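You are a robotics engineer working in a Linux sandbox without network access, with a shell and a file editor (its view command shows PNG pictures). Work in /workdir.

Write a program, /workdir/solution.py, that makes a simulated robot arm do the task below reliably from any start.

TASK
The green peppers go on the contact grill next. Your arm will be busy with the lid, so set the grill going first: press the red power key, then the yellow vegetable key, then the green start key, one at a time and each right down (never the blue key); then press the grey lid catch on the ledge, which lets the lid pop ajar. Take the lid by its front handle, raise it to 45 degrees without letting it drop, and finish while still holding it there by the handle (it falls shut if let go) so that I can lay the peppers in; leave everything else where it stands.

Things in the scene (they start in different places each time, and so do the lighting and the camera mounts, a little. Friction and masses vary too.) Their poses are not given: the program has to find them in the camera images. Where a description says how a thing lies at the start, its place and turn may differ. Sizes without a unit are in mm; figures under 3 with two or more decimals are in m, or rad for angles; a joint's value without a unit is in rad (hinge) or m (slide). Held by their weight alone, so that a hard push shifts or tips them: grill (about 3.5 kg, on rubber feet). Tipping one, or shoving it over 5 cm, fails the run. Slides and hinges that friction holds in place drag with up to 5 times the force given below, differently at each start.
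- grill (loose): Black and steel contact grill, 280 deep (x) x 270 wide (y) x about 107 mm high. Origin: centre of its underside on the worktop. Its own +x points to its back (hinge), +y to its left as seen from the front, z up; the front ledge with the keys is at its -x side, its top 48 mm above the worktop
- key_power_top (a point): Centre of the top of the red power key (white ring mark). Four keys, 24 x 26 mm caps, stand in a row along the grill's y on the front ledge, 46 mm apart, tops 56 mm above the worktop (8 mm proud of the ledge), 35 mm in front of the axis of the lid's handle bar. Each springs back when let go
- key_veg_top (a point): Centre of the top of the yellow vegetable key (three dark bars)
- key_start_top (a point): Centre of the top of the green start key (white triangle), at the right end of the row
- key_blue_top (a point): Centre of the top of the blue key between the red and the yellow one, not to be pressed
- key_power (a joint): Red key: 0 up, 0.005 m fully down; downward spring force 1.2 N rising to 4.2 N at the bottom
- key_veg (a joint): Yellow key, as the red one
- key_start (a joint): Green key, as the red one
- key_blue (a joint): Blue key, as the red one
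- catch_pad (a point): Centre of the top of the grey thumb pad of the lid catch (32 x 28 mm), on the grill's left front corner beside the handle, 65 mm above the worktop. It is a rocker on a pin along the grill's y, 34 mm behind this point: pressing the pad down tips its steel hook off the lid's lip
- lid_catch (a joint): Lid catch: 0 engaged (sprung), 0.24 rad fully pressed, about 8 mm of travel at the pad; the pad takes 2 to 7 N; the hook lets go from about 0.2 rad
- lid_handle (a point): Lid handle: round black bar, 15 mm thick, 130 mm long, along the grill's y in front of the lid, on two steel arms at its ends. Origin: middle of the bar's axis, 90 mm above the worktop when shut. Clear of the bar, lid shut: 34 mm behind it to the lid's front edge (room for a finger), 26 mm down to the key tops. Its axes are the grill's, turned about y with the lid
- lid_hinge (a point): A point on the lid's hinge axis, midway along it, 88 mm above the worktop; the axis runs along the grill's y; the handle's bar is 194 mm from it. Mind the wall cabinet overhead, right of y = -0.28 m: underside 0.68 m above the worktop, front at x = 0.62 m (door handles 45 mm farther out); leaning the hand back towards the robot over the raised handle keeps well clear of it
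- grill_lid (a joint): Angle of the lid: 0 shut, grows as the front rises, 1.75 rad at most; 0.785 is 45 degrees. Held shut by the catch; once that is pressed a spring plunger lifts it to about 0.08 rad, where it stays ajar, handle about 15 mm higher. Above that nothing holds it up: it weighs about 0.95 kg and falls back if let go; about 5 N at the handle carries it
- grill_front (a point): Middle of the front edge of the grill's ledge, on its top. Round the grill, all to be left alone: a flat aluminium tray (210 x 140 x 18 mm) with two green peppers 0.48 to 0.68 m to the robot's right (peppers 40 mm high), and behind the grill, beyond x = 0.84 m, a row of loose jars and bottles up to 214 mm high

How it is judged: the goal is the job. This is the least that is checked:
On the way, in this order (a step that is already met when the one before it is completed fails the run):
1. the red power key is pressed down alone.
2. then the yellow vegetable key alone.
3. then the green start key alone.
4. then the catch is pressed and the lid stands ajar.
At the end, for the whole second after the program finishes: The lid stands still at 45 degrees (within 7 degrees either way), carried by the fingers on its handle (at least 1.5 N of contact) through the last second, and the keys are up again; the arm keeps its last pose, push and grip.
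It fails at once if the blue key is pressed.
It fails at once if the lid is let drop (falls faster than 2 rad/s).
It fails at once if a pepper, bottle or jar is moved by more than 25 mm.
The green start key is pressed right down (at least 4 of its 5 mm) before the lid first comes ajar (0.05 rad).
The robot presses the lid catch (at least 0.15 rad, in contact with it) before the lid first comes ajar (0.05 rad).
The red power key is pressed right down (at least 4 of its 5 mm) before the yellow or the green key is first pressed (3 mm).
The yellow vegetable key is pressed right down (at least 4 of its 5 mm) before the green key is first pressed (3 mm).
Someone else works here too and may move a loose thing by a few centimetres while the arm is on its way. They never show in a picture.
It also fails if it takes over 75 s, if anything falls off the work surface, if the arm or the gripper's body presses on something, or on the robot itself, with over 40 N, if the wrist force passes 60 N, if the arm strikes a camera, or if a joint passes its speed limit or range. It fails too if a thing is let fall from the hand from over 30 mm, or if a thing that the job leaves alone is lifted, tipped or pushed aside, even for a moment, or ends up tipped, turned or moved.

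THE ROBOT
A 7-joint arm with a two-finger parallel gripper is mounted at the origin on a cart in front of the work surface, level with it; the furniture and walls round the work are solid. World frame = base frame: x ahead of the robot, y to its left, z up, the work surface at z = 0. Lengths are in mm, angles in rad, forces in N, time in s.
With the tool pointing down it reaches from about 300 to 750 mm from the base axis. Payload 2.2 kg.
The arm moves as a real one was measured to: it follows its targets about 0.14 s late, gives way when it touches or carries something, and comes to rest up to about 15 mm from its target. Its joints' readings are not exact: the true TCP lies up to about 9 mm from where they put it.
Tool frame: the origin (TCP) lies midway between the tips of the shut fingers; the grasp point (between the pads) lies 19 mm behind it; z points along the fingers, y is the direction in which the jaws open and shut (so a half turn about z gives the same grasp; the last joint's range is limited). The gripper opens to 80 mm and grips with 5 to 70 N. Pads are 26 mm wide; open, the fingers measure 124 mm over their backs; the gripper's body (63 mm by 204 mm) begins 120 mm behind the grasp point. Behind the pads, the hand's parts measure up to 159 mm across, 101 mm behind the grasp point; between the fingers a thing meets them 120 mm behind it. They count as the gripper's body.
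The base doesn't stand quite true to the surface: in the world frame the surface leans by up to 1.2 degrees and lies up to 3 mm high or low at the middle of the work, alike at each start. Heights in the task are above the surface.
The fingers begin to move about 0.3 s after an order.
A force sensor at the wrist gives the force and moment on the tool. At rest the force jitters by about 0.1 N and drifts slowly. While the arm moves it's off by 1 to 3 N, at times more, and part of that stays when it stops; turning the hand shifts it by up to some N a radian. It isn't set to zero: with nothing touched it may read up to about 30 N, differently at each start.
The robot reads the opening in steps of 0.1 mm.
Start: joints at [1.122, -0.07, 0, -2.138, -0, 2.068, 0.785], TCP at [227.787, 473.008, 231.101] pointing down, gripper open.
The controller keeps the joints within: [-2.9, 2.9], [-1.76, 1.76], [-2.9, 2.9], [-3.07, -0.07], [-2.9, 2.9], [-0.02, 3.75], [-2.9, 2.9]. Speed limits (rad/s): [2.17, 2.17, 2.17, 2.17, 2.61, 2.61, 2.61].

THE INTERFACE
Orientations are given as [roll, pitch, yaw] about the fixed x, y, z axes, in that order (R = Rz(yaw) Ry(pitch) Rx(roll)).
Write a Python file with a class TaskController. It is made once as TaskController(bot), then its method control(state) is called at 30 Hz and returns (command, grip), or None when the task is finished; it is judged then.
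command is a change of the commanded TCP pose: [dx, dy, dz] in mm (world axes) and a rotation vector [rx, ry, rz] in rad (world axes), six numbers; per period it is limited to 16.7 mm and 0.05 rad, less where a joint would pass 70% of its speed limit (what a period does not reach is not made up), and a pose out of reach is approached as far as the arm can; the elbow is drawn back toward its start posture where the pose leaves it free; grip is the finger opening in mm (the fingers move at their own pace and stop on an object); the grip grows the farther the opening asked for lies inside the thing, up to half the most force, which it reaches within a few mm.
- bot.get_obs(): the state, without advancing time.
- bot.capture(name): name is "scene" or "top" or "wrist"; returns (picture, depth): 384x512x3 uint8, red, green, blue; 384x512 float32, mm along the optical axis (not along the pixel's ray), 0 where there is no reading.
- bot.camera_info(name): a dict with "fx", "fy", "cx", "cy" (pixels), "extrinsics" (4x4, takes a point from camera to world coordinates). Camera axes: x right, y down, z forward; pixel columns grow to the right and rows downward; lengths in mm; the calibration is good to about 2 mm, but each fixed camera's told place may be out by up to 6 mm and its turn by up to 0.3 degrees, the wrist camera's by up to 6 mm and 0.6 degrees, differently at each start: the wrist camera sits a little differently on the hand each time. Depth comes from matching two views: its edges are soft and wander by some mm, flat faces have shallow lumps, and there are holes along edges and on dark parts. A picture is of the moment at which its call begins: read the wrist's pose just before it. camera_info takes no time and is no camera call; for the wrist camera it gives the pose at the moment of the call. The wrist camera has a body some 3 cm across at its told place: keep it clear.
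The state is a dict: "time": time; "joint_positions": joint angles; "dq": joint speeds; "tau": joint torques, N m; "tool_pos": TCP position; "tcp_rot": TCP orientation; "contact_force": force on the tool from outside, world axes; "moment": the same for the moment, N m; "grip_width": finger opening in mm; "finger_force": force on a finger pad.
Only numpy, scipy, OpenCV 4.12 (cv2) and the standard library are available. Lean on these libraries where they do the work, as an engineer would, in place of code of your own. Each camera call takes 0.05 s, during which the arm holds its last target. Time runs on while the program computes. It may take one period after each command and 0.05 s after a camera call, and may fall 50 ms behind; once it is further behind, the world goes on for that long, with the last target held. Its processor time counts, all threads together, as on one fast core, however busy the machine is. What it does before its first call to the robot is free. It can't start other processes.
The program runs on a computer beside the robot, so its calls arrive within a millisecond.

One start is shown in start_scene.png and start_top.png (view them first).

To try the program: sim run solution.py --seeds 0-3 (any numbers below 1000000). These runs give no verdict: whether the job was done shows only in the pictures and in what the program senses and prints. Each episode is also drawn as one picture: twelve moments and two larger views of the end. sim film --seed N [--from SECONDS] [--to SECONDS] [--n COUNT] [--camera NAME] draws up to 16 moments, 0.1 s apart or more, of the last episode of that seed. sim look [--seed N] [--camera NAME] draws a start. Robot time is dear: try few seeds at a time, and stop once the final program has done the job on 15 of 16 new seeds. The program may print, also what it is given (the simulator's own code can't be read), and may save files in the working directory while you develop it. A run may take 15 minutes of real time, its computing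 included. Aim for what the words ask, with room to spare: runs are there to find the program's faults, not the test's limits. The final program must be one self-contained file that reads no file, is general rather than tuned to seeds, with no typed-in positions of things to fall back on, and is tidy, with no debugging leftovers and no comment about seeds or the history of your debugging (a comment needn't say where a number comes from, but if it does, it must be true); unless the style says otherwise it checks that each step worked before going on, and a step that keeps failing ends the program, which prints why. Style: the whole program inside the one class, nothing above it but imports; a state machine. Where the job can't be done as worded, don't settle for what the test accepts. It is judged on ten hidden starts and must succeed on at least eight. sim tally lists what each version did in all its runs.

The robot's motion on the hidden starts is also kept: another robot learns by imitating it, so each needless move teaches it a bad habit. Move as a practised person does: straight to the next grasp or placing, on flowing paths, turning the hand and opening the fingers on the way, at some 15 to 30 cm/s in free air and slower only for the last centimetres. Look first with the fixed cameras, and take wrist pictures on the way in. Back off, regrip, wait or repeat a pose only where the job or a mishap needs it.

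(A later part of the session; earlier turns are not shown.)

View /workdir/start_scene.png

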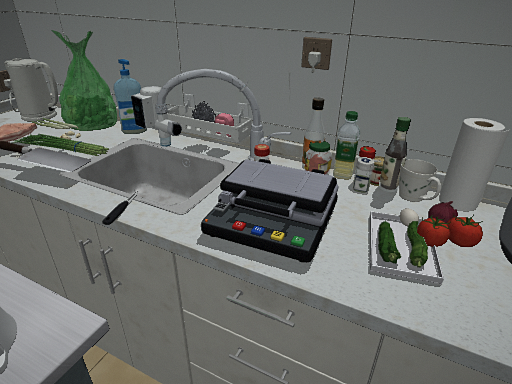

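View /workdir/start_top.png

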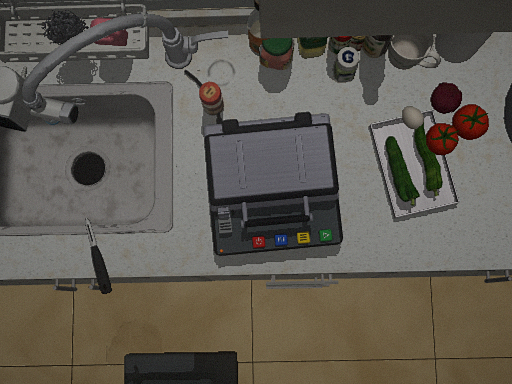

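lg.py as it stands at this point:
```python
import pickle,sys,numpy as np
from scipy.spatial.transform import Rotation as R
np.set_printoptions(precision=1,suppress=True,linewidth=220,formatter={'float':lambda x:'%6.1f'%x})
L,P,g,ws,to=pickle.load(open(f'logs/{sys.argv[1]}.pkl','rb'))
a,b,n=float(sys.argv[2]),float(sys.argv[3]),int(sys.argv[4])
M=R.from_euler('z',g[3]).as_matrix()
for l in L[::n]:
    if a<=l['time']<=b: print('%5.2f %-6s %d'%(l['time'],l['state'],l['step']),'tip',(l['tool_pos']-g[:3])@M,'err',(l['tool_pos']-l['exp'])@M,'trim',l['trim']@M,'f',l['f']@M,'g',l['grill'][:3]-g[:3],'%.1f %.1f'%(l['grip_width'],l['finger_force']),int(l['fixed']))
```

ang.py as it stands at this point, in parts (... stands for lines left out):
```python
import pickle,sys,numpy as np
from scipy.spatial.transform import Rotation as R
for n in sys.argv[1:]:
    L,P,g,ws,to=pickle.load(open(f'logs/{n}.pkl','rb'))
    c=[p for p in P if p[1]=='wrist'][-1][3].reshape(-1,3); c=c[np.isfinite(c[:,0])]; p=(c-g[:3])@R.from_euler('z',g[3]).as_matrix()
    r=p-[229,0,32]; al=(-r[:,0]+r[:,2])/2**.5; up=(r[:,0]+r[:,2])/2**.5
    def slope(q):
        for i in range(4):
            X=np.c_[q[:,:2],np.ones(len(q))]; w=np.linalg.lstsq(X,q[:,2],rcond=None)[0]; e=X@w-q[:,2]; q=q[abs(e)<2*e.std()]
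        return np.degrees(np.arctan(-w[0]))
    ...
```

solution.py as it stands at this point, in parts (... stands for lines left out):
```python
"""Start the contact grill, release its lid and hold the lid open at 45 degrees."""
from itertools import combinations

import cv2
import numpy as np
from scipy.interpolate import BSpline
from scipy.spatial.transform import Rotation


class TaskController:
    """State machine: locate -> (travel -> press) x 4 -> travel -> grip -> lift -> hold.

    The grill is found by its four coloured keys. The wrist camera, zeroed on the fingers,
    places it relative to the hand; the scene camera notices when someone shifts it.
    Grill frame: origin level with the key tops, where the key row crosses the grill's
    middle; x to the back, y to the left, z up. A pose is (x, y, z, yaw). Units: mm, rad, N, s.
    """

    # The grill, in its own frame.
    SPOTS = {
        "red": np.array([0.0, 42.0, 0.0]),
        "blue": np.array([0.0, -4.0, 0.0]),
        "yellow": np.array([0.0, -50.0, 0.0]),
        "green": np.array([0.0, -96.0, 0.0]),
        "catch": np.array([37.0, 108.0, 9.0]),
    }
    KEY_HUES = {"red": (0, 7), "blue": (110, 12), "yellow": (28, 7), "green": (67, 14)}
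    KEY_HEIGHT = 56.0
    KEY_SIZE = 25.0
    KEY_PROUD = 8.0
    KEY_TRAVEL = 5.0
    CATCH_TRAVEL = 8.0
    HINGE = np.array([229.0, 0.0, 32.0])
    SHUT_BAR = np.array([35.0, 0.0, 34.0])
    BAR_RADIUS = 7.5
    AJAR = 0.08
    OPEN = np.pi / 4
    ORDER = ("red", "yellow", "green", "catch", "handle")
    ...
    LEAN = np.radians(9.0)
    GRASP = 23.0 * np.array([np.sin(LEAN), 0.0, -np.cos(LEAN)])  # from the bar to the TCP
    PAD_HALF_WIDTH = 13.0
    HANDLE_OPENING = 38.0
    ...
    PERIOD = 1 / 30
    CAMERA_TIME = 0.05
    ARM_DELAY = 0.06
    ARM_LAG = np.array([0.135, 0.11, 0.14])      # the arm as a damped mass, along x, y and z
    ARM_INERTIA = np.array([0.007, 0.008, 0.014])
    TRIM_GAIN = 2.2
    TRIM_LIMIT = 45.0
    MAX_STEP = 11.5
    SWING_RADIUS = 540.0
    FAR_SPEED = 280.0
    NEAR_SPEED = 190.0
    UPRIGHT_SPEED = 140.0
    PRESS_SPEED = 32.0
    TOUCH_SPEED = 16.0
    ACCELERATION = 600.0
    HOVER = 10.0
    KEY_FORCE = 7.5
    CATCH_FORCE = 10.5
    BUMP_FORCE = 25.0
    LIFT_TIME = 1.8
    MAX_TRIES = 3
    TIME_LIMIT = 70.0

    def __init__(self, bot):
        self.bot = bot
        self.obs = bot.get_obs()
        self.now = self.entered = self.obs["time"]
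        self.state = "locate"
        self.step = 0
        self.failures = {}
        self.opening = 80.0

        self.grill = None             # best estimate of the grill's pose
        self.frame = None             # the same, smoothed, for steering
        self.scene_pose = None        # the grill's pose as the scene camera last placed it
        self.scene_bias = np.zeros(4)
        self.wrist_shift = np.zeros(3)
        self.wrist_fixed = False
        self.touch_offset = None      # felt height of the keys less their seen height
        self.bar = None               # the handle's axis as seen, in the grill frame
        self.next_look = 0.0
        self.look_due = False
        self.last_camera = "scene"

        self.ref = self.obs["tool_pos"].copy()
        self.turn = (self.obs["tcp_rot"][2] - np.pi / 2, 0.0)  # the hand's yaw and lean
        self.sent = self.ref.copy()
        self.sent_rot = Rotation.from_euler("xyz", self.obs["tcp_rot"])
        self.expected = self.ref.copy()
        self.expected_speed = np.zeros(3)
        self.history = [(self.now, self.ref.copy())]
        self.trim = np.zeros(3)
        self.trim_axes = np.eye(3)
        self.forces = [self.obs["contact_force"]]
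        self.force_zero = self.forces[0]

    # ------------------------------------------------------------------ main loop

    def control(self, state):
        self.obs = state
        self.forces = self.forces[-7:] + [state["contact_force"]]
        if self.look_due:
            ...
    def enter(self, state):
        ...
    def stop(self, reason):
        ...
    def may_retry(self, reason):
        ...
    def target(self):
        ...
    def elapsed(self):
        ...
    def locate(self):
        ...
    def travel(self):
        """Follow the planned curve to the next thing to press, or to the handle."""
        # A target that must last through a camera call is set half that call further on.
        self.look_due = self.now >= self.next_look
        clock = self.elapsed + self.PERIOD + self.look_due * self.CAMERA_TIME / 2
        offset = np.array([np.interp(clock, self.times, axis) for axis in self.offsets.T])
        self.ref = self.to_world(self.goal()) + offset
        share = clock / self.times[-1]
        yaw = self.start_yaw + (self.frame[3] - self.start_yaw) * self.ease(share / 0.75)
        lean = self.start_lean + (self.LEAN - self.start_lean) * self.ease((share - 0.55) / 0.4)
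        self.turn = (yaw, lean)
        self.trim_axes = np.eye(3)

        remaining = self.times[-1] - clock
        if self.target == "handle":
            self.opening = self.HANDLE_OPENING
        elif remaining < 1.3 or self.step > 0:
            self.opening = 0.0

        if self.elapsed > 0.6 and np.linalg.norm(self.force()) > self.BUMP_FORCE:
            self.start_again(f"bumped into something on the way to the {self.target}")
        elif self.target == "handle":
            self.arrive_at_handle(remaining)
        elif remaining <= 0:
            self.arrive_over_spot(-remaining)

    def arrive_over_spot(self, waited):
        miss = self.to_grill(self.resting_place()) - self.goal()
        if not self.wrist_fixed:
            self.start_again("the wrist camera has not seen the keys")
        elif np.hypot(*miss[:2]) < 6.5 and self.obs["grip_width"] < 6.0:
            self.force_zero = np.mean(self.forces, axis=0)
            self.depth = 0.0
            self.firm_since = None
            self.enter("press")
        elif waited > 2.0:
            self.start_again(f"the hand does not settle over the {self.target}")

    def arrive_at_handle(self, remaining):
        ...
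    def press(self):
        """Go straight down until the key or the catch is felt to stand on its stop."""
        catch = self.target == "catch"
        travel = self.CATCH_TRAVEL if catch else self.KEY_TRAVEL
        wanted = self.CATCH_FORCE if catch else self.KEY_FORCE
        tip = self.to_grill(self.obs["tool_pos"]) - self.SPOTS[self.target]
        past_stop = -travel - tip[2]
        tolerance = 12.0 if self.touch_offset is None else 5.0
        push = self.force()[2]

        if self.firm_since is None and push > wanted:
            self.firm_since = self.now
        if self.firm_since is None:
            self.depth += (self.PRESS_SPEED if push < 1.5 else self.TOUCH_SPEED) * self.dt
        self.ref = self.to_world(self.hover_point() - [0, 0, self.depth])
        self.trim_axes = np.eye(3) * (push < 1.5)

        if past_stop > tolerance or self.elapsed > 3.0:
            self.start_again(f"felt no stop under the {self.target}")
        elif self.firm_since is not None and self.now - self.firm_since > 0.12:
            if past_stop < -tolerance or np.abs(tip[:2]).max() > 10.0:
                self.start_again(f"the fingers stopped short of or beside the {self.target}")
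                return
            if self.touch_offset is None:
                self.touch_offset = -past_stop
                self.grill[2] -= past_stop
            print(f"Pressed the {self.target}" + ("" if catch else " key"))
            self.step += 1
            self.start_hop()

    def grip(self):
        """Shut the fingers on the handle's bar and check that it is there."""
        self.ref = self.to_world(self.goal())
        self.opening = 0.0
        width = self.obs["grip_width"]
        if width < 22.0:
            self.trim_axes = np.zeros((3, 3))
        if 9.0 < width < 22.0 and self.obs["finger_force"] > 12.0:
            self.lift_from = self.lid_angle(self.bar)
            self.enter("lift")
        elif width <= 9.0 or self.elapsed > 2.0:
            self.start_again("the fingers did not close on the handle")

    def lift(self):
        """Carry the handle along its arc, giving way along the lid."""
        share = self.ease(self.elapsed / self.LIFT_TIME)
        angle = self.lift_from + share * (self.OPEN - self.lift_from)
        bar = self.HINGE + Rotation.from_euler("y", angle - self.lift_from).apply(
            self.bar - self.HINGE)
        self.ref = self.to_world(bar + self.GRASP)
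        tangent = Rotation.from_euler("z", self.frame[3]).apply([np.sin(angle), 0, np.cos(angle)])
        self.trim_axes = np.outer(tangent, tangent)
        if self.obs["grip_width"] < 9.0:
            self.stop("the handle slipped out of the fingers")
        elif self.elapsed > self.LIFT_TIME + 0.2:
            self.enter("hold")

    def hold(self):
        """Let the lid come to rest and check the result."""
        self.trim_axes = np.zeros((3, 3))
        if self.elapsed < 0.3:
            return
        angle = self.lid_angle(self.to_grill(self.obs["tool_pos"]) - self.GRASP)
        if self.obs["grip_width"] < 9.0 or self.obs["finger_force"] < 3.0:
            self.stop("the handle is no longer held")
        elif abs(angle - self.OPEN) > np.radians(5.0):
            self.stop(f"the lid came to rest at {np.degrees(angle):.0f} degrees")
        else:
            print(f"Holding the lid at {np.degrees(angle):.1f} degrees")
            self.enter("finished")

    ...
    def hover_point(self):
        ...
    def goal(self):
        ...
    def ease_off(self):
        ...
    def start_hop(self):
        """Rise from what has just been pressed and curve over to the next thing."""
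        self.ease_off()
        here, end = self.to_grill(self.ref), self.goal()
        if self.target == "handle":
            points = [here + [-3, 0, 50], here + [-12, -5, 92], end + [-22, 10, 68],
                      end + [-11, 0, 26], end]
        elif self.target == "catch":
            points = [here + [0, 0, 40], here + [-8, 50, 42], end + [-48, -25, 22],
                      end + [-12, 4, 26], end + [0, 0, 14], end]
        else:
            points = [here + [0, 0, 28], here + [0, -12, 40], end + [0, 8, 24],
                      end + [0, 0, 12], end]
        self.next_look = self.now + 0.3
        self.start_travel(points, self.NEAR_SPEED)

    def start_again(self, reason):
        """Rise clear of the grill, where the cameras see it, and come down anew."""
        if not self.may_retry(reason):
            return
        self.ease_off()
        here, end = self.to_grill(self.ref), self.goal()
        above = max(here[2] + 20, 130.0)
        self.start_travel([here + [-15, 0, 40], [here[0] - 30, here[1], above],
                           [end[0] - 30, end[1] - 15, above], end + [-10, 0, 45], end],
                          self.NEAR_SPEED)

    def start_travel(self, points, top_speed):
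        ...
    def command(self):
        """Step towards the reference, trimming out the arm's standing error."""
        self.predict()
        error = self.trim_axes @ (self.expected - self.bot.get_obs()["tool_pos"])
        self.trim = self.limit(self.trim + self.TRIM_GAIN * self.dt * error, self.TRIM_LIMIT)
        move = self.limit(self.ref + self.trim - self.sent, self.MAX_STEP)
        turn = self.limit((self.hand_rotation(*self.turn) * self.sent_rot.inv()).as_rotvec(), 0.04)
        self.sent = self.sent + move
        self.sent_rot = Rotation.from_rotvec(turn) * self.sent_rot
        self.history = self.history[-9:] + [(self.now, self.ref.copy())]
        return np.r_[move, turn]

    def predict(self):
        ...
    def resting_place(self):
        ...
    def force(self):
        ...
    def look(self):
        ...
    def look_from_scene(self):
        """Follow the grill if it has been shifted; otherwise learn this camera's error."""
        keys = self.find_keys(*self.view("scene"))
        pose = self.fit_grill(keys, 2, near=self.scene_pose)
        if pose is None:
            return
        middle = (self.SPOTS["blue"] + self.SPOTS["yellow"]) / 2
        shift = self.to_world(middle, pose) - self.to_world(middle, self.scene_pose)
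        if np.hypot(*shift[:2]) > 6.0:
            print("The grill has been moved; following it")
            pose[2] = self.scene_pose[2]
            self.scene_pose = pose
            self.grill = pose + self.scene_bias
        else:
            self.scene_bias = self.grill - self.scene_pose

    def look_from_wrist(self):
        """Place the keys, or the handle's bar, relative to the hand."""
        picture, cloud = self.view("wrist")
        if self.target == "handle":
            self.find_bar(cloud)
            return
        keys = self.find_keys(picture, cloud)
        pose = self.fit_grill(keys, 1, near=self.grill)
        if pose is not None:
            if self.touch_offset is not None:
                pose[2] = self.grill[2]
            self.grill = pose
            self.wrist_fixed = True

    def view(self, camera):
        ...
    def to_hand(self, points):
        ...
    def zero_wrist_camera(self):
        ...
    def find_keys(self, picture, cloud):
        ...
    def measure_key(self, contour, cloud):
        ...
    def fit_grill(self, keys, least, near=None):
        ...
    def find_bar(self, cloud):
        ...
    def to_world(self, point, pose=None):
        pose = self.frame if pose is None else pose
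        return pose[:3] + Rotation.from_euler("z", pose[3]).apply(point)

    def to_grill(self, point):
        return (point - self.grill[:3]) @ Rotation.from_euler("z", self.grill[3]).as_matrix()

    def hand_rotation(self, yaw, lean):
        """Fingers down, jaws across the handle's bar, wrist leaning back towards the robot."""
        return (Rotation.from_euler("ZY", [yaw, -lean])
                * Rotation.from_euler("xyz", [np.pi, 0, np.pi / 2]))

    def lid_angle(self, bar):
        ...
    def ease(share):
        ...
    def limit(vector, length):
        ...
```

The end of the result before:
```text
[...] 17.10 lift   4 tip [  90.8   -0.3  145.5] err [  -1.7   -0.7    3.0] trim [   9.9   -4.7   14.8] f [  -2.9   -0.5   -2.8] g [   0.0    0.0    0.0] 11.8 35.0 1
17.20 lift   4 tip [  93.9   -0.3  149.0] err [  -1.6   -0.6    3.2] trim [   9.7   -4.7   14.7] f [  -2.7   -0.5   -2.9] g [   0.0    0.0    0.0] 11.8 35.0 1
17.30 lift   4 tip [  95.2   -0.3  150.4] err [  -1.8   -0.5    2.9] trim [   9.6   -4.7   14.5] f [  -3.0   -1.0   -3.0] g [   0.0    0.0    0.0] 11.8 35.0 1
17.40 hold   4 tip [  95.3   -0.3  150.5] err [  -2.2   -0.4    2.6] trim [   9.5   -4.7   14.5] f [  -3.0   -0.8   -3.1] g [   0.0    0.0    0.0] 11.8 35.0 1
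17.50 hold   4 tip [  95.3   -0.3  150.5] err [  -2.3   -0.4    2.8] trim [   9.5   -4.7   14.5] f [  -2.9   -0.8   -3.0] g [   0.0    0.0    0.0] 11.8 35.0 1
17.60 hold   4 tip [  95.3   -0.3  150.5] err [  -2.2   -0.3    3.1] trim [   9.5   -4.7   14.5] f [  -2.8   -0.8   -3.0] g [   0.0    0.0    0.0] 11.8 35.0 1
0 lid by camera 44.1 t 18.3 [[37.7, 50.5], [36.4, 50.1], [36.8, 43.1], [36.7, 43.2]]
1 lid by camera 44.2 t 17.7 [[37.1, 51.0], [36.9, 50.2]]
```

```bash
cd /workdir; python3 - <<'E'
s=open('solution.py').read()
def rep(a,b):
    global s
    assert s.count(a)==1,(s.count(a),a); s=s.replace(a,b)
rep('''    TRIM_GAIN''','''    ARM_FRICTION = np.array([3.5, 2.0, 2.0])     # how far friction holds it behind its target
    TRIM_GAIN''')
rep('''        move = self.limit(self.ref + self.trim - self.sent''','''        self.slack = np.clip(self.slack + self.ref - self.history[-1][1],
                             -self.ARM_FRICTION, self.ARM_FRICTION)
        move = self.limit(self.ref + self.trim + self.slack - self.sent''')
rep("        self.trim_axes = np.eye(3)\n        self.forces","        self.slack = np.zeros(3)\n        self.trim_axes = np.eye(3)\n        self.forces")
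rep("37.0, 108.0","38.0, 108.0")
rep("TOUCH_SPEED = 16.0","TOUCH_SPEED = 20.0")
rep("KEY_FORCE = 7.5","KEY_FORCE = 8.0");rep("CATCH_FORCE = 10.5","CATCH_FORCE = 11.0\n    STIFF_CATCH_FORCE = 22.0")
rep('''        wanted = self.CATCH_FORCE if catch else self.KEY_FORCE
''','')
rep('''        tolerance = 12.0 if self.touch_offset is None else 5.0
''','''        tolerance = 13.0 if self.touch_offset is None else 8.0
        wanted = self.KEY_FORCE
        if catch:
            wanted = self.CATCH_FORCE if past_stop > -2.0 else self.STIFF_CATCH_FORCE
''')
s=s.replace("9.0 < width","6.0 < width").replace("width <= 9.0","width <= 6.0").replace('["grip_width"] < 9.0','["grip_width"] < 6.0')
a=s.index("        middle = (self.SPOTS"); b=s.index("    def look_from_wrist")
s=s[:a]+'''        pose[2] = self.scene_pose[2]
        if self.apart(pose, self.scene_pose) > 6.0:
            print("The grill has been moved; following it")
            # The wrist camera may have seen the new place already.
            before, after = self.scene_pose + self.scene_bias, pose + self.scene_bias
            if self.apart(self.grill, before) < self.apart(self.grill, after):
                self.grill = self.grill + pose - self.scene_pose
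            self.scene_pose = pose
        self.scene_bias = self.grill - self.scene_pose

'''+s[b:]
rep('"""Follow the grill if it has been shifted; otherwise learn this camera\'s error."""','"""Follow the grill if it has been shifted, and keep track of this camera\'s error."""')
rep('''    def hand_rotation''','''    def apart(self, pose, other):
        """How far the ends of the key row lie apart between two poses, seen from above."""
        ends = [self.SPOTS["red"], self.SPOTS["green"]]
        return np.hypot(*(self.to_world(ends, pose) - self.to_world(ends, other)).T[:2]).max()

    def hand_rotation''')
open('solution.py','w').write(s)
E
cat > sm.py <<'E'
import pickle,sys,numpy as np
from scipy.spatial.transform import Rotation as R
np.set_printoptions(precision=1,suppress=True,linewidth=220)
for n in sys.argv[1:]:
    L,P,g,ws,to=pickle.load(open(f'logs/{n}.pkl','rb')); print('==',n,g.round(2),'ws',ws)
    for a,l in zip(L,L[1:]):
        g=a['grill']; tip=(l['tool_pos']-g[:3])@R.from_euler('z',g[3]).as_matrix()
        if np.abs(l['grill']-g)[:2].max()>3 or abs(l['grill'][3]-g[3])>.03 or l['fixed']!=a['fixed']: print('   %.2f jump'%l['time'],l['grill'][:3]-g[:3],'%.3f'%(l['grill'][3]-g[3]),'tip',tip)
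        if l['state']!=a['state']: print('  %.2f %s %d'%(l['time'],l['state'],l['step']),tip,'f',a['f'],'trim',l['trim'])
E
cat solution.py wrap.txt > dev.py; sim run dev.py --seeds 0-2 ; python3 sm.py 2 3 4; python3 ang.py 2 3 4
```

```text
seed 0: ran (18.67 s)
  peaks (forces smoothed over 0.04 s; joint_speed as a share of its limit): {'wrist_N': 15.03, 'joint_speed': 0.35}
  printed:
    Pressed the red key
    Pressed the yellow key
    Pressed the green key
    Pressed the catch
    The lid is ajar
    Holding the lid at 44.4 degrees
    log 2 grill [ 4.8126e+02 -2.6177e+02  5.6440e+01  1.0000e-01] bias [-1.05 -1.97 -1.35  0.01] touch -4.20536153047545 bar [36.96756253  0.         48.54635931]
seed 1: ran (19.07 s)
  peaks (forces smoothed over 0.04 s; joint_speed as a share of its limit): {'wrist_N': 14.43, 'joint_speed': 0.51}
  printed:
    Pressed the red key
    Pressed the yellow key
    Pressed the green key
    Pressed the catch
    The lid is ajar
    Holding the lid at 45.0 degrees
    log 3 grill [ 465.68 -293.54   56.5     0.47] bias [-6.69 -5.98  3.2   0.02] touch -1.8180758662804442 bar [37.04982659  0.         50.01782262]
seed 2: ran (19.18 s)
  peaks (forces smoothed over 0.04 s; joint_speed as a share of its limit): {'wrist_N': 16.42, 'joint_speed': 0.28}
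  printed:
    Pressed the red key
    Pressed the yellow key
    Pressed the green key
    Pressed the catch
    The lid is ajar
    Holding the lid at 44.6 degrees
    log 4 grill [ 4.3008e+02 -2.6376e+02  5.6510e+01 -2.3000e-01] bias [ 2.61 -7.96  3.44 -0.01] touch -0.5440631912732954 bar [36.02762807  0.         49.50608767]
seed 0 drawn, picture: /workdir/pics/film_13_0.png
seed 1 drawn, picture: /workdir/pics/film_13_1.png
seed 2 drawn, picture: /workdir/pics/film_13_2.png
3 run
== 2 [ 481.3 -261.8   56.4    0.1] ws [ 3.4 -1.1 -0. ]
   2.68 jump [-1.  -3.2  7.1] 0.000 tip [ 13.7 195.7 139.9]
  3.82 press 0 [-1.2 44.3 29.6] f [-4.3 -0.6 -0.1] trim [ 2.3 -1.4  4.2]
  5.00 travel 1 [-0.2 42.  -9.2] f [-5.2  2.  12.5] trim [ 4.4 -1.8  1.5]
  6.12 press 1 [ -5.5 -45.4  23.1] f [-0.2  0.1  0.3] trim [ 2.  -0.  -0.3]
  7.18 travel 2 [  1.5 -48.3  -3.5] f [-4.7  3.4  9.9] trim [ 3.5 -3.5  2.9]
  8.05 press 2 [ -6.2 -89.8  25.3] f [-0.4 -0.1 -0.4] trim [-3.3 -0.6  3. ]
  9.37 travel 3 [ -0.1 -93.9  -2.8] f [-4.2  2.5  9. ] trim [ 1.8 -5.1  3.3]
  11.12 press 3 [ 24.1 111.8  39.1] f [ 0.   0.1 -0.6] trim [-4.3 -5.3  2. ]
  12.67 travel 4 [ 35.9 107.3  -2. ] f [-7.5  1.5 12.9] trim [ 3.2 -5.3  2.4]
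  14.25 grip 4 [33.   0.9 39.4] f [-0.1 -0.2  0.2] trim [ 4.9 -2.6  3.7]
  14.88 lift 4 [41.6 -1.8 25.1] f [-9.1 -2.6  1.9] trim [ 3.2 -0.9  4.7]
  16.92 hold 4 [ 94.4  -0.3 147.3] f [-1.3 -2.5 -5.8] trim [ 5.6 -0.7 13.7]
  17.22 finished 4 [ 94.5  -0.3 147.4] f [-1.5 -2.5 -5.8] trim [ 5.6 -0.7 13.7]
== 3 [ 465.7 -293.5   56.5    0.5] ws [ 2.7  4.7 -0. ]
   2.68 jump [ 0.9 -8.5  8.5] 0.000 tip [ 48.5 208.7 143.2]
  4.10 press 0 [-1.  34.8 15.4] f [1.9 4.6 0.2] trim [-1.1 -4.3  4. ]
  5.28 travel 1 [ 0.6 42.1 -6.8] f [-4.6  2.2 14.1] trim [-2.6 -1.4  1.6]
  6.47 press 1 [ -5.8 -44.7  11.8] f [0.7 0.  0.6] trim [ 1.2 -2.7 -0.3]
  7.62 travel 2 [  2.1 -50.4  -3.3] f [-4.7  2.  10.7] trim [ 1.9 -3.8  3.2]
  8.48 press 2 [ -3.2 -86.5  26. ] f [0.3 0.  0.4] trim [-4.  -2.   1.4]
  9.80 travel 3 [ -0.2 -94.1  -2.5] f [-3.3  2.5  8.8] trim [ 0.5 -6.6  3.4]
  11.58 press 3 [ 35.1 111.6  37.5] f [0.4 0.6 0.2] trim [-5.1 -2.   2.7]
  13.07 travel 4 [ 34.3 108.6  -2.3] f [-6.7  0.4 12.5] trim [-0.7 -2.   1.4]
  14.65 grip 4 [29.6  1.9 38.3] f [0.3 0.5 1. ] trim [ 0.6 -5.1  3. ]
  15.28 lift 4 [41.2 -1.6 28.2] f [-0.3 -0.9 -0.7] trim [ 2.4 -3.3  4.2]
  17.32 hold 4 [ 95.1  -0.2 149.8] f [-3.3 -2.1 -3.1] trim [ 6.1 -1.4 14.1]
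  17.62 finished 4 [ 95.1  -0.2 149.8] f [-3.4 -2.1 -3.2] trim [ 6.1 -1.4 14.1]
== 4 [ 430.1 -263.8   56.5   -0.2] ws [ 4.8 -0.1 -0. ]
   2.68 jump [ 0.6 -8.6  0.4] 0.000 tip [ -4.3 196.9 138.9]
  3.90 press 0 [-1.1 45.  24.1] f [-0.3  0.7  0.5] trim [ 3.9 -2.   3.6]
  4.90 travel 1 [-0.4 41.8 -5.5] f [-3.7  1.8 10.1] trim [ 5.6 -2.9  1.6]
  6.20 press 1 [ -3.9 -47.1  13.2] f [ 0.3  0.  -0.3] trim [ 8.9 -2.6  2.1]
  7.27 travel 2 [  0.9 -49.6  -3.8] f [-3.6  2.8  9.5] trim [ 8.5 -5.2  1.8]
  8.45 press 2 [ -4.6 -93.2  11.9] f [ 1.   0.3 -0.5] trim [ 8.4 -3.4  2.9]
  9.67 travel 3 [  0.1 -95.9  -3.1] f [-3.7  2.4  9.1] trim [ 8.6 -4.7  1.5]
  11.73 press 3 [ 32.1 105.1  16.9] f [ 0.2  0.1 -0.4] trim [ 2.2 -4.3  1.3]
  13.22 travel 4 [ 38.  107.7  -0.6] f [-8.1  2.4 14.7] trim [ 2.8 -3.   1.8]
  14.77 grip 4 [28.3  6.1 49. ] f [-0.4  0.2  0.9] trim [ 6.4 -0.1  3.8]
  15.40 lift 4 [39.2  0.1 24. ] f [-8.4  4.   6.1] trim [ 3.7 -2.3  3.5]
  17.43 hold 4 [ 93.4   1.9 149.2] f [-2.5 -0.2 -4.5] trim [ 5.6 -2.7 14.5]
  17.73 finished 4 [ 93.5   1.9 149.2] f [-2.4 -0.4 -4.8] trim [ 5.6 -2.7 14.5]
2 lid by camera 43.8 t 17.2 [[37.9, 48.7], [37.0, 48.5]]
3 lid by camera 44.2 t 17.6 [[38.0, 50.4], [37.0, 50.0]]
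4 lid by camera 43.6 t 17.7 [[36.3, 49.6], [36.0, 49.5]]
```

```bash
cd /workdir; python3 lg.py 4 14.2 16 2; cat > kn.py <<'E'
import pickle,sys,numpy as np
from scipy.spatial.transform import Rotation as R
for n in sys.argv[1:]:
    L,P,g,ws,to=pickle.load(open(f'logs/{n}.pkl','rb')); o=[]; m=99; mb=99
    t=np.array([l['time'] for l in L]); 
    for l in L:
        g=l['grill']; x,y,z=(l['tool_pos']-g[:3])@R.from_euler('z',g[3]).as_matrix()
        if l['finger_force']>.3 and l['state'] in('travel',) and z>(14 if l['step']==4 else 5): o.append((round(l['time'],2),round(l['finger_force'],1)))
        if l['step']<4:
            h=np.linspace(0,70,30); A=np.radians(9); hw=3+.47*h+l['grip_width']/2; dy=max(0,abs(y)-13-72)
            X=x-h*np.sin(A)+hw*np.cos(A); Z=z+h*np.cos(A)+hw*np.sin(A)
            m=min(m,np.hypot(np.maximum(np.hypot(X-36,Z-34)-(10 if abs(y)>50 else 7.5),0),dy).min())
        if abs(y+4)<26 and abs(x)<20: mb=min(mb,z)
    print(n,'touches',o,'bar clearance %.1f'%m,'over blue %.1f'%mb,'dts',np.unique(np.diff(t).round(3),return_counts=True))
E
python3 kn.py 2 3 4; sim run dev.py --seeds 4-9 | grep -v -e Pressed -e ajar
```

View /workdir/pics/film_13_1.png

```text
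14.20 travel 4 tip [  24.3   63.1   89.1] err [  -0.1   -2.7   -0.5] trim [  -1.8    3.7    0.9] f [  -0.5   -0.2    1.6] g [   0.0    0.0    0.0] 38.0 0.0 1
14.27 travel 4 tip [  21.9   51.0   89.6] err [  -1.6   -2.5   -2.1] trim [  -1.6    4.1    1.1] f [  -1.4    0.8   -0.0] g [   0.0    0.0    0.0] 38.0 0.0 1
14.33 travel 4 tip [  18.8   39.1   88.6] err [  -4.2   -2.1   -3.2] trim [  -1.1    4.4    1.6] f [   0.1    0.3    0.4] g [   0.0    0.0    0.0] 38.0 0.0 1
14.40 travel 4 tip [  15.8   28.6   86.3] err [  -7.5    6.7   -0.4] trim [   0.9    4.5    2.4] f [  -0.2   -1.2    0.4] g [   0.0    0.0    0.0] 38.0 0.0 1
14.52 travel 4 tip [  14.3   15.2   78.4] err [ -10.0    1.9   -2.8] trim [   2.3    4.3    2.8] f [  -1.0   -1.0    0.5] g [   0.0    0.0    0.0] 38.0 0.0 1
14.58 travel 4 tip [  16.1   11.0   71.6] err [  -9.7    3.8   -2.6] trim [   3.7    3.8    3.2] f [  -1.6   -0.1    0.9] g [   0.0    0.0    0.0] 38.0 0.0 1
14.65 travel 4 tip [  19.7    8.9   63.7] err [  -8.1    5.7   -2.0] trim [   5.0    3.0    3.5] f [  -1.1    0.4    1.2] g [   0.0    0.0    0.0] 38.0 0.0 1
14.77 grip   4 tip [  28.3    6.1   49.0] err [  -4.1    6.2   -0.8] trim [   6.2    1.4    3.8] f [  -0.5    0.3    0.5] g [   0.0    0.0    0.0] 38.0 0.0 1
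14.83 grip   4 tip [  32.6    4.7   41.3] err [  -2.0    5.3   -0.5] trim [   6.6    0.6    3.9] f [  -0.5   -0.0    0.1] g [   0.0    0.0    0.0] 38.0 0.0 1
14.90 grip   4 tip [  36.5    3.5   34.7] err [  -0.0    4.1   -0.3] trim [   6.7   -0.0    3.9] f [   0.2   -0.2   -0.1] g [   0.0    0.0    0.0] 38.0 0.0 1
14.97 grip   4 tip [  39.4    2.4   29.6] err [   1.3    2.9   -0.1] trim [   6.5   -0.5    4.0] f [  -0.4   -0.5    0.3] g [   0.0    0.0    0.0] 38.0 0.0 1
15.03 grip   4 tip [  41.3    1.7   26.5] err [   2.2    2.0    0.1] trim [   6.2   -0.8    3.9] f [  -0.1   -0.5   -0.1] g [   0.0    0.0    0.0] 38.0 0.0 1
15.10 grip   4 tip [  42.5    1.2   25.3] err [   3.0    1.4    0.5] trim [   5.8   -1.1    3.9] f [  -0.7    0.2    0.1] g [   0.0    0.0    0.0] 38.0 0.0 1
15.17 grip   4 tip [  43.3    0.9   25.4] err [   3.6    1.0    1.0] trim [   5.3   -1.2    3.8] f [  -0.5    0.0    0.3] g [   0.0    0.0    0.0] 34.6 0.0 1
15.23 grip   4 tip [  43.7    0.6   25.8] err [   4.0    0.6    1.0] trim [   4.7   -1.3    3.6] f [  -0.1   -0.1    0.7] g [   0.0    0.0    0.0] 28.8 0.0 1
15.30 grip   4 tip [  43.7    0.3   25.9] err [   4.1    0.2    0.5] trim [   4.1   -1.4    3.5] f [  -4.3    0.6    1.4] g [   0.0    0.0    0.0] 22.3 2.2 1
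15.37 grip   4 tip [  40.8    0.2   24.6] err [   1.1    0.2   -1.5] trim [   4.1   -1.4    3.5] f [  -9.1    1.9    6.1] g [   0.0    0.0    0.0] 15.8 3.9 1
15.43 lift   4 tip [  39.1    0.3   24.0] err [  -0.6    0.3   -2.6] trim [   4.2   -1.4    3.7] f [  -4.7    0.4    4.1] g [   0.0    0.0    0.0] 11.8 35.0 1
15.50 lift   4 tip [  39.1    0.3   24.0] err [  -0.5    0.3   -2.9] trim [   4.2   -1.4    4.1] f [  -4.5    0.8    4.1] g [   0.0    0.0    0.0] 11.8 35.0 1
15.57 lift   4 tip [  39.1    0.3   24.0] err [  -0.5    0.3   -3.1] trim [   4.2   -1.4    4.6] f [  -4.4    0.9    3.7] g [   0.0    0.0    0.0] 11.8 35.0 1
15.63 lift   4 tip [  39.2    0.3   24.1] err [  -0.5    0.3   -3.2] trim [   4.3   -1.4    5.0] f [  -4.2    0.7    1.7] g [   0.0    0.0    0.0] 11.8 35.0 1
15.70 lift   4 tip [  39.2    0.3   24.4] err [  -0.6    0.3   -3.6] trim [   4.3   -1.4    5.5] f [  -2.6    0.1   -1.8] g [   0.0    0.0    0.0] 11.8 35.0 1
15.77 lift   4 tip [  39.2    0.3   24.6] err [  -0.8    0.3   -4.9] trim [   4.4   -1.4    6.2] f [  -2.3    0.1   -3.6] g [   0.0    0.0    0.0] 11.8 35.0 1
15.83 lift   4 tip [  39.3    0.3   25.8] err [  -1.0    0.3   -6.0] trim [   4.6   -1.4    7.1] f [  -2.8    0.1   -3.9] g [   0.0    0.0    0.0] 11.8 35.0 1
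15.90 lift   4 tip [  39.5    0.4   28.5] err [  -1.3    0.4   -6.7] trim [   4.8   -1.4    8.0] f [  -2.5    0.2   -4.9] g [   0.0    0.0    0.0] 11.8 35.0 1
15.97 lift   4 tip [  39.8    0.4   31.6] err [  -1.7    0.5   -7.7] trim [   5.1   -1.4    9.1] f [  -2.7   -0.9   -5.2] g [   0.0    0.0    0.0] 11.8 35.0 1
2 touches [] bar clearance 7.3 over blue 27.4 dts (array([0.033, 0.083, 0.183]), array([451,  24,   1]))
3 touches [(14.57, 1.3)] bar clearance 9.3 over blue 30.4 dts (array([0.033, 0.083, 0.183]), array([458,  26,   1]))
4 touches [] bar clearance 8.2 over blue 25.7 dts (array([0.033, 0.083, 0.183]), array([459,  27,   1]))
seed 4: ran (18.8 s)
  peaks (forces smoothed over 0.04 s; joint_speed as a share of its limit): {'wrist_N': 15.8, 'joint_speed': 0.35}
  printed:
    Holding the lid at 44.6 degrees
    log 5 grill [ 417.39 -306.74   56.59   -0.  ] bias [ 2.2  -6.05 -0.42 -0.01] touch 1.780058618840215 bar [37.62254231  0.         48.78684648]
seed 5: ran (19.28 s)
  peaks (forces smoothed over 0.04 s; joint_speed as a share of its limit): {'wrist_N': 16.47, 'joint_speed': 0.29}
  printed:
    Holding the lid at 44.5 degrees
    log 6 grill [ 4.3092e+02 -2.9561e+02  5.6750e+01 -1.8000e-01] bias [-4.1  -6.21  3.06 -0.02] touch 1.115098959052311 bar [35.90190612  0.         49.36551123]
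seed 6: ran (19.55 s)
  peaks (forces smoothed over 0.04 s; joint_speed as a share of its limit): {'wrist_N': 15.76, 'joint_speed': 0.3}
  printed:
    Holding the lid at 44.5 degrees
    log 7 grill [ 4.4994e+02 -2.8512e+02  5.6690e+01 -1.5000e-01] bias [-4.54 -7.13 -2.11  0.01] touch -5.328944780393719 bar [36.86299266  0.         50.18336803]
seed 7: ran (18.53 s)
  peaks (forces smoothed over 0.04 s; joint_speed as a share of its limit): {'wrist_N': 16.18, 'joint_speed': 0.27}
  printed:
    Holding the lid at 44.7 degrees
    log 8 grill [ 4.306e+02 -1.772e+02  5.569e+01 -2.700e-01] bias [ 2.32 -4.3   3.65 -0.01] touch -3.5426898798569155 bar [36.3583534   0.         48.86127141]
seed 8: ran (18.28 s)
  peaks (forces smoothed over 0.04 s; joint_speed as a share of its limit): {'wrist_N': 17.72, 'joint_speed': 0.32}
  printed:
    Holding the lid at 44.8 degrees
    log 9 grill [ 4.0545e+02 -2.2581e+02  5.6110e+01  2.0000e-02] bias [-7.24 -4.96  2.77 -0.01] touch -3.6796549669869094 bar [35.98901985  0.         48.4488097 ]
seed 9: ran (19.07 s)
  peaks (forces smoothed over 0.04 s; joint_speed as a share of its limit): {'wrist_N': 13.77, 'joint_speed': 0.4}
  printed:
    Holding the lid at 45.1 degrees
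    log 10 grill [ 4.1519e+02 -3.8555e+02  5.7770e+01  1.5000e-01] bias [-0.46 -5.66 -0.29  0.  ] touch -1.9788881107980387 bar [36.46955935  0.         50.25807565]
seed 4 drawn, picture: /workdir/pics/film_19_4.png
seed 5 drawn, picture: /workdir/pics/film_19_5.png
seed 6 drawn, picture: /workdir/pics/film_19_6.png
seed 7 drawn, picture: /workdir/pics/film_19_7.png
seed 8 drawn, picture: /workdir/pics/film_19_8.png
seed 9 drawn, picture: /workdir/pics/film_19_9.png
6 run
```

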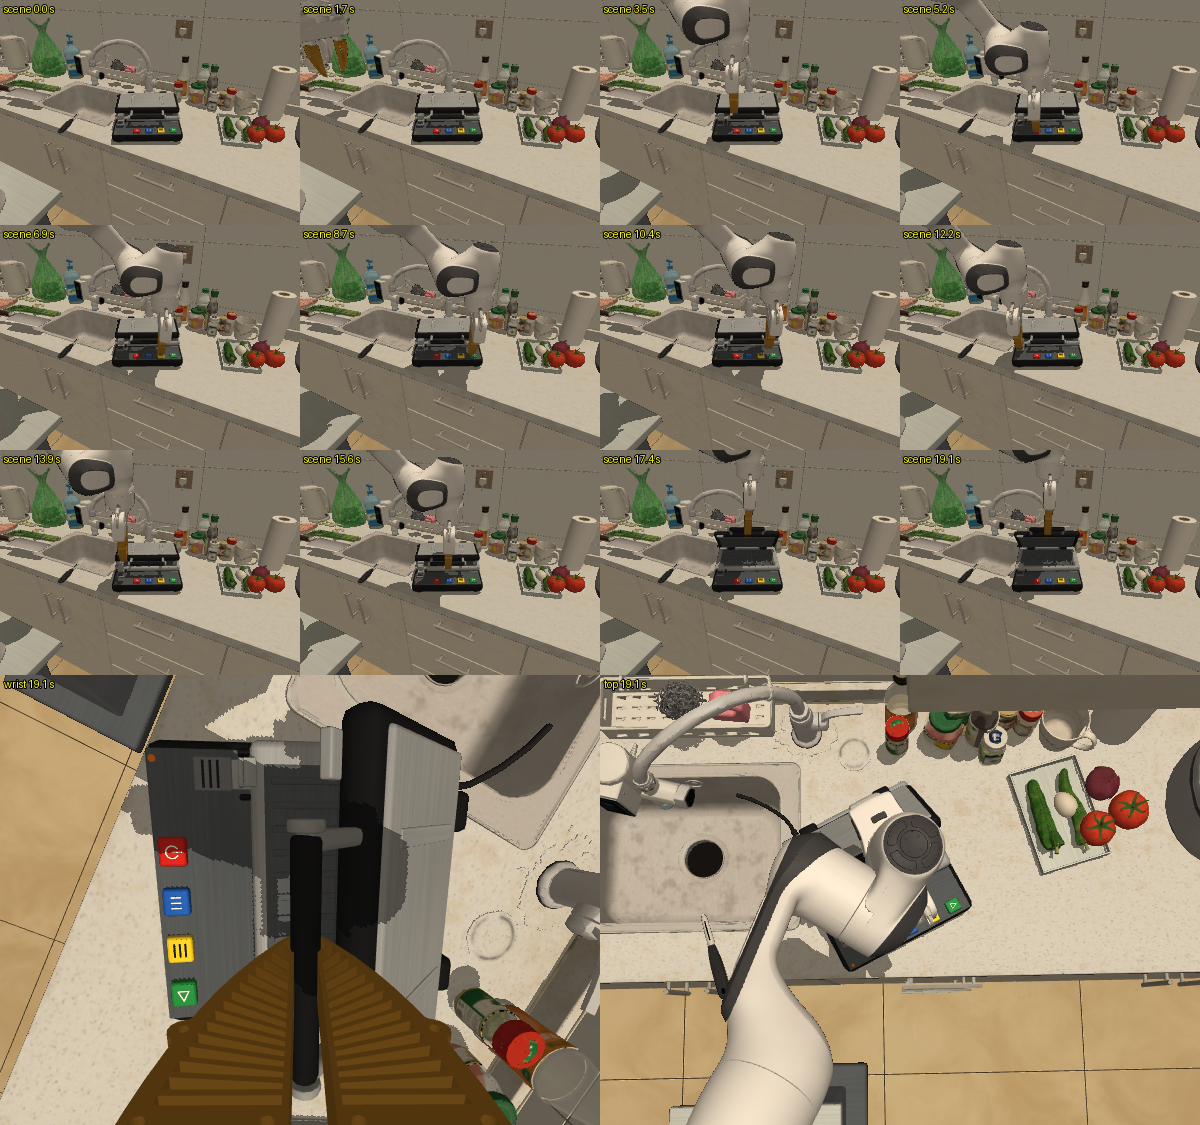

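```bash
cd /workdir; python3 kn.py 5 6 7 8 9 10; python3 ang.py 5 6 7 8 9 10;  python3 sm.py 5 6 7 8 9 10 | grep -e == -e jump -e 'travel [1-4]'; python3 - <<'E'
s=open('solution.py').read()
def rep(a,b):
    global s
    assert s.count(a)==1,(s.count(a),a); s=s.replace(a,b)
rep('"""Start the contact grill, release its lid and hold the lid open at 45 degrees."""\n','')
rep('''"""State machine: locate''','''"""Start the contact grill, release its lid and hold the lid open at 45 degrees.

    State machine: locate''')
rep('''[here + [-3, 0, 50], here + [-12, -5, 92], end + [-22, 10, 68],
                      end + [-11, 0, 26], end]''','''[here + [-2, 0, 50], here + [-3, -5, 92], end + [-5, 10, 70],
                      end + [-4, 0, 28], end]''')
rep('''                           [end[0] - 30, end[1] - 15, above], end + [-10, 0, 45], end],''','''                           [end[0] - 15, end[1] - 15, above], end + [-4, 0, 55],
                           end + [-2, 0, 25], end],''')
rep("here + [-15, 0, 40], [here[0] - 30,","here + [-6, 0, 40], [here[0] - 15,")
rep('''            self.firm_since = None
            self.enter("press")''','''            self.firm_since = None
            self.look_due, self.last_camera = True, "wrist"  # a last check by the scene camera
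            self.enter("press")''')
rep('''        if past_stop > tolerance or''','''        if self.apart(self.grill, self.pressed_pose) > 6.0:
            self.start_again(f"the grill moved as the hand came down on the {self.target}")
        elif past_stop > tolerance or''')
rep('''            self.depth = 0.0
''','''            self.pressed_pose = self.grill.copy()
            self.depth = 0.0
''')
rep('''            self.stop("the handle slipped out of the fingers")
''','''            self.stop("the handle slipped out of the fingers")
        elif np.linalg.norm(self.force()) > self.BUMP_FORCE:
            self.stop("the lid does not come up freely")
''')
rep('''        self.force_zero = self.forces[0]
''','''        self.force_zero = self.forces[0]

        self.dt = 0.0
        self.hand_pos = self.hand_rot = self.eye = self.pixel_to_ray = None  # of the last view
        self.times = self.offsets = self.start_yaw = self.start_lean = None  # of the travel
        self.pressed_pose = self.depth = self.firm_since = None              # of the press
        self.lift_from = None
''')
open('solution.py','w').write(s)
E
cat > inj.txt <<'E'

_B2 = TaskController
class TaskController(_B2):
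    def view(s, cam):
        im,c=super().view(cam)
        if s.obs['time']<T_MOVE and not (cam=='wrist' and s.state=='locate'):
            d=np.array(D_MOVE); c=c+d.astype(np.float32); s.eye=s.eye+d
        return im,c
    skip=SKIP
    def press(s):
        if s.skip and s.target=='catch':
            s.skip=False; s.step+=1; s.start_hop()
        else: super().press()
E
(cat solution.py; echo "T_MOVE=2.9;D_MOVE=[20.,-30,0];SKIP=True"; cat wrap.txt inj.txt) > dev.py; sim run dev.py --seeds 1;(cat solution.py; echo "T_MOVE=3.6;D_MOVE=[-15.,-35,0];SKIP=False"; cat wrap.txt inj.txt) > dev.py; sim run dev.py --seeds 8; python3 sm.py 11 12; python3 kn.py 11 12
sed -i 's/^poses=.*/poses=[(400,-170,.5),(400,-170,-.3),(400,-220,.3),(415,-390,.5),(415,-390,-.3),(500,-390,.5),(500,-170,.5),(500,-170,-.3)]/' ik3.py; OMP_NUM_THREADS=1 python3 fake.py
```

```text
5 touches [] bar clearance 8.5 over blue 26.6 dts (array([0.033, 0.083, 0.183]), array([450,  26,   1]))
6 touches [] bar clearance 7.8 over blue 26.4 dts (array([0.033, 0.083, 0.183]), array([462,  27,   1]))
7 touches [] bar clearance 7.8 over blue 26.0 dts (array([0.033, 0.083, 0.183]), array([470,  27,   1]))
8 touches [] bar clearance 10.5 over blue 26.1 dts (array([0.033, 0.083, 0.183]), array([447,  24,   1]))
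9 touches [] bar clearance 9.1 over blue 24.5 dts (array([0.033, 0.083, 0.183]), array([442,  23,   1]))
10 touches [] bar clearance 8.2 over blue 30.1 dts (array([0.033, 0.083, 0.183]), array([463,  24,   1]))
5 lid by camera 44.0 t 17.4 [[38.1, 49.0], [37.6, 48.8]]
6 lid by camera 43.9 t 17.8 [[35.9, 49.6], [35.9, 49.4]]
7 lid by camera 43.5 t 18.1 [[37.2, 50.8], [36.9, 50.2]]
8 lid by camera 43.4 t 17.1 [[36.9, 49.1], [36.4, 48.9]]
9 lid by camera 43.9 t 16.8 [[35.8, 49.2], [36.0, 48.4]]
10 lid by camera 43.9 t 17.6 [[36.5, 50.2], [36.5, 50.3]]
== 5 [ 417.4 -306.7   56.6   -0. ] ws [-1.1  0.5 -0. ]
   2.68 jump [ 6.9 -6.3  0.4] 0.000 tip [ 17.2 227.1 142.7]
  4.90 travel 1 [ 0.5 40.7 -3.2] f [-4.3  2.7 13. ] trim [ 3.5 -2.6  0.9]
  7.20 travel 2 [  1.5 -50.3  -3.4] f [-3.8  3.3 11. ] trim [ 8.6 -4.8  2.4]
  9.57 travel 3 [  0.7 -95.9  -2.5] f [-3.4  2.4  9.2] trim [ 7.4 -5.6  2. ]
  12.83 travel 4 [ 35.2 108.2  -1.7] f [-7.4  2.1 13.3] trim [ 2.3 -5.1  1.8]
== 6 [ 430.9 -295.6   56.8   -0.2] ws [-4.  -0.9 -0. ]
   2.68 jump [-0.5 -4.9  2.1] 0.000 tip [ -0.9 226.4 140.8]
  5.00 travel 1 [-0.  41.6 -3.9] f [-5.4  2.5 12.3] trim [ 5.1 -2.6  1.8]
  7.40 travel 2 [  1.3 -50.1  -3.6] f [-3.9  2.9 10.1] trim [ 8.9 -4.7  2.1]
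  9.73 travel 3 [  0.2 -96.   -2.8] f [-3.1  2.2  9. ] trim [ 8.2 -5.2  1.8]
  13.32 travel 4 [ 37.8 107.6  -0.6] f [-7.5  2.8 14.3] trim [ 2.8 -4.2  1.8]
== 7 [ 449.9 -285.1   56.7   -0.1] ws [ 0.6 -1.1 -0. ]
   2.68 jump [-0.1 -5.   8.3] 0.000 tip [ -2.6 222.1 142.7]
  5.17 travel 1 [  0.7  42.1 -10.3] f [-4.8  1.8 11.6] trim [ 3.6 -3.1  0.9]
  7.60 travel 2 [  1.4 -50.   -3.5] f [-3.6  2.4  9.4] trim [ 9.3 -4.2  2.3]
  10.00 travel 3 [  0.3 -95.8  -2.8] f [-3.4  2.6  9. ] trim [ 8.2 -5.2  1.9]
  13.58 travel 4 [ 37.7 107.7  -1.3] f [-7.5  3.  13.7] trim [ 2.9 -4.4  1.9]
== 8 [ 430.6 -177.2   55.7   -0.3] ws [ 0.4  2.  -0. ]
   2.68 jump [ 3.1 -5.5  6.3] -0.006 tip [ -0.7 118.6 130.8]
  4.68 travel 1 [-1.1 42.1 -8.5] f [-3.6  1.1  7.9] trim [ 7.  -2.9  1.5]
  6.93 travel 2 [ -1.  -47.9  -4.1] f [-3.7  2.6  9.3] trim [ 6.2 -2.6  1.3]
  8.95 travel 3 [ -2.  -94.3  -3.6] f [-4.5  2.4  9.3] trim [ 6.  -2.8  1.5]
  12.47 travel 4 [ 37.9 108.   -1.3] f [-8.2  1.3 14.6] trim [ 3.1 -0.9  1.9]
== 9 [ 405.4 -225.8   56.1    0. ] ws [ 1.6  2.7 -0. ]
   2.68 jump [-0.7 -4.4  3.8] 0.000 tip [  7.6 149.6 135.9]
  4.78 travel 1 [ 1.2 42.7 -8.7] f [-3.2  1.4  7.2] trim [ 4.3 -3.6  0.4]
  7.00 travel 2 [  0.2 -50.   -4.1] f [-4.   2.8  9.9] trim [ 6.6 -5.2  1.7]
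  9.05 travel 3 [ -0.  -94.5  -3.3] f [-4.   2.8  8.9] trim [ 6.6 -4.7  2.1]
  12.32 travel 4 [ 37.  107.9  -1.6] f [-8.7  1.2 15. ] trim [ 3.5 -3.1  1.6]
== 10 [ 415.2 -385.6   57.8    0.1] ws [ 0.2 -1.8 -0. ]
   3.33 jump [-2.8 -7.   2.5] 0.000 tip [  4.4 133.6 134.1]
  5.37 travel 1 [ 1.5 39.8 -7. ] f [-5.1  2.3 14. ] trim [ 3.9 -1.9  1.4]
  7.58 travel 2 [  2.9 -50.4  -3.4] f [-4.4  3.3 10.7] trim [ 2.2 -5.   3.1]
  9.77 travel 3 [  0.7 -94.5  -2.6] f [-2.8  3.5  9. ] trim [-1.3 -7.5  3.3]
  13.07 travel 4 [ 31.7 109.9  -2.8] f [-6.5  2.4 11.7] trim [-1.8 -5.3  1.7]
seed 1: ran (21.95 s)
  peaks (forces smoothed over 0.04 s; joint_speed as a share of its limit): {'wrist_N': 15.02, 'joint_speed': 0.41}
  printed:
    The grill has been moved; following it
    Pressed the red key
    Pressed the yellow key
    Pressed the green key
    Trying again: the lid is still shut
    Pressed the catch
    The lid is ajar
    Holding the lid at 45.0 degrees
    log 11 grill [ 465.53 -293.23   56.6     0.47] bias [-8.12 -6.22  3.3   0.02] touch -1.7929229914068188 bar [37.50127725  0.         50.29203399]
seed 1 drawn, picture: /workdir/pics/film_20_1.png
1 run
seed 8: ran (20.92 s)
  peaks (forces smoothed over 0.04 s; joint_speed as a share of its limit): {'wrist_N': 17.52, 'joint_speed': 0.32}
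  printed:
    The grill has been moved; following it
    Trying again: the grill moved as the hand came down on the red
    Pressed the red key
    Pressed the yellow key
    Pressed the green key
    Pressed the catch
    The lid is ajar
    Holding the lid at 45.1 degrees
    log 12 grill [ 4.0545e+02 -2.2573e+02  5.6000e+01  2.0000e-02] bias [-6.37 -4.49  2.66 -0.01] touch -2.6079563809230626 bar [35.71565974  0.         49.67898965]
seed 8 drawn, picture: /workdir/pics/film_21_8.png
1 run
== 11 [ 465.5 -293.2   56.6    0.5] ws [ 2.7  4.7 -0. ]
   2.68 jump [ 1.  -8.5  8.4] 0.000 tip [ 62.3 236.  144.8]
   2.97 jump [-18.7  30.6   0. ] -0.001 tip [ 30.4 185.6 135. ]
   3.25 jump [-3.1 -0.9  0.1] 0.008 tip [  4.7  92.5 128.4]
  4.07 press 0 [ 0.9 35.1 25.8] f [ 1.6  4.7 -0.1] trim [-0.8 -4.9  5. ]
  5.12 travel 1 [ 0.6 41.  -6.8] f [-5.1  1.8 14.5] trim [-2.2 -1.4  1.1]
  6.30 press 1 [ -5.8 -44.9  12. ] f [ 0.  -0.5  0.7] trim [ 1.2 -2.7 -0.3]
  7.43 travel 2 [  1.9 -50.3  -3.4] f [-4.7  1.7 10.9] trim [ 2.  -3.7  3.2]
  8.30 press 2 [ -3.2 -86.5  26. ] f [-0.6 -0.3  0.5] trim [-4.  -1.9  1.4]
  9.65 travel 3 [  0.2 -94.4  -2.6] f [-3.1  2.2  8.7] trim [ 0.1 -6.4  3.6]
  11.43 press 3 [ 35.  111.5  37.5] f [ 0.9  0.4 -0.7] trim [-5.2 -2.1  2.7]
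  11.52 travel 4 [ 35.1 111.   31.2] f [-0.4 -0.8 -0.4] trim [-4.6 -2.2  3.4]
  14.20 press 3 [ 32.8 110.5  46.9] f [ 0.1 -0.6  1.1] trim [3.9 0.9 6.2]
  15.73 travel 4 [ 37.1 109.   -1.8] f [-7.5  0.2 12.2] trim [ 7.  -0.4  2.7]
  17.48 grip 4 [36.1 -1.  26.9] f [ 0.3 -0.1 -1. ] trim [ 2.9 -3.6  6.2]
  18.17 lift 4 [41.  -2.  28.4] f [-6.4 -2.8  0.4] trim [ 1.5 -1.2  3.9]
  20.20 hold 4 [ 94.8  -0.5 150.1] f [-3.  -1.9 -3.1] trim [ 5.2  0.7 13.9]
  20.50 finished 4 [ 94.8  -0.4 150.1] f [-3.  -2.1 -3.1] trim [ 5.2  0.7 13.9]
== 12 [ 405.4 -225.7   56.     0. ] ws [ 1.6  2.7 -0. ]
   2.68 jump [-0.8 -4.8  3.7] 0.000 tip [ 14.8 182.  139.3]
  3.78 press 0 [-1.2 44.5 29.5] f [ 2.6 -1.5 -0.7] trim [ 2.8 -3.1  3. ]
   3.82 jump [14.1 34.6  0. ] 0.004 tip [-1.6 43.5 25.9]
  3.82 travel 0 [-1.6 43.5 25.9] f [ 0.5 -0.2  0.1] trim [ 3.6 -1.9  3.9]
  5.88 press 0 [-1.9 41.3 24.3] f [ 0.2  0.9 -0.2] trim [-3.4 -5.5  3.9]
  7.10 travel 1 [ 1.2 42.3 -7.6] f [-4.3  1.3  9.6] trim [-2.9 -5.9  0.7]
  8.37 press 1 [ -5.2 -48.2  12. ] f [ 0.2 -0.3  0.2] trim [ 0.6 -3.9  0.7]
  9.58 travel 2 [  0.7 -50.3  -3.8] f [-4.1  3.2  9.4] trim [ 2.1 -4.6  1.8]
  10.45 press 2 [ -5.2 -89.8  25.8] f [ 0.5  1.3 -0. ] trim [-3.9 -1.2  3.2]
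  11.70 travel 3 [ -0.3 -95.1  -3.2] f [-4.4  2.8  8.9] trim [ 1.8 -4.6  2.2]
  13.45 press 3 [ 23.6 108.8  39.3] f [-0.4  0.4  0.2] trim [-3.6 -3.8  1.1]
  14.92 travel 4 [ 36.9 107.6  -1.6] f [-9.   0.7 14.6] trim [ 3.6 -2.9  1.5]
  16.50 grip 4 [33.5  1.5 43.7] f [-0.6 -0.7 -1.2] trim [ 2.  -3.6  3.7]
  17.13 lift 4 [39.5 -1.2 27.1] f [-7.5 -2.3  2.1] trim [ 3.2 -1.7  3.3]
  19.17 hold 4 [ 93.9   0.3 151.3] f [-2.5 -2.5 -3.9] trim [ 5.4 -1.6 12.7]
  19.47 finished 4 [ 93.9   0.3 151.3] f [-2.4 -2.5 -4. ] trim [ 5.4 -1.6 12.7]
11 touches [] bar clearance 9.4 over blue 30.0 dts (array([0.033, 0.083, 0.183]), array([512,  39,   1]))
12 touches [] bar clearance 8.9 over blue 15.1 dts (array([0.033, 0.083, 0.183]), array([491,  35,   1]))
(400, -170, 0.5) 14.9 [  0.55   0.54   0.52   0.41   0.37] [  0.00   0.00   0.00   0.00   0.00] q3 -0.10 [ 11.24  11.38  11.31   8.11  17.52]
(400, -170, -0.3) 15.0 [  0.42   0.37   0.48   0.44   0.29] [  0.00   0.00   0.00   0.00   0.00] q3 -0.09 [ 11.17  10.99  10.52  12.42  17.73]
(400, -220, 0.3) 15.1 [  0.49   0.58   0.44   0.39   0.33] [  0.00   0.00   0.00   0.00   0.00] q3 -0.09 [ 11.20  11.30  10.80   8.15  16.94]
(415, -390, 0.5) 15.7 [  1.03   0.54   0.39   0.54   0.48] [  5.41   0.00   0.00   0.00   0.00] q3 -0.02 [ 11.21  11.38  11.31   8.12  17.52]
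(415, -390, -0.3) 15.8 [  0.39   0.29   0.21   0.32   0.25] [  0.00   0.00   0.00   0.00   0.00] q3 -0.04 [ 11.14  10.99  10.52  12.42  17.73]
(500, -390, 0.5) 15.8 [  0.64   0.57   0.44   0.60   0.51] [  0.00   0.00   0.00   0.00   0.00] q3 0.03 [ 11.21  11.38  11.31   8.12  17.52]
(500, -170, 0.5) 15.0 [  0.60   0.41   0.29   0.42   0.34] [  0.00   0.00   0.00   0.00   0.00] q3 -0.04 [ 11.24  11.38  11.31   8.11  17.52]
(500, -170, -0.3) 15.1 [  0.40   0.34   0.25   0.34   0.28] [  0.00   0.00   0.00   0.00   0.00] q3 -0.07 [ 11.19  10.99  10.52  12.42  17.73]
```

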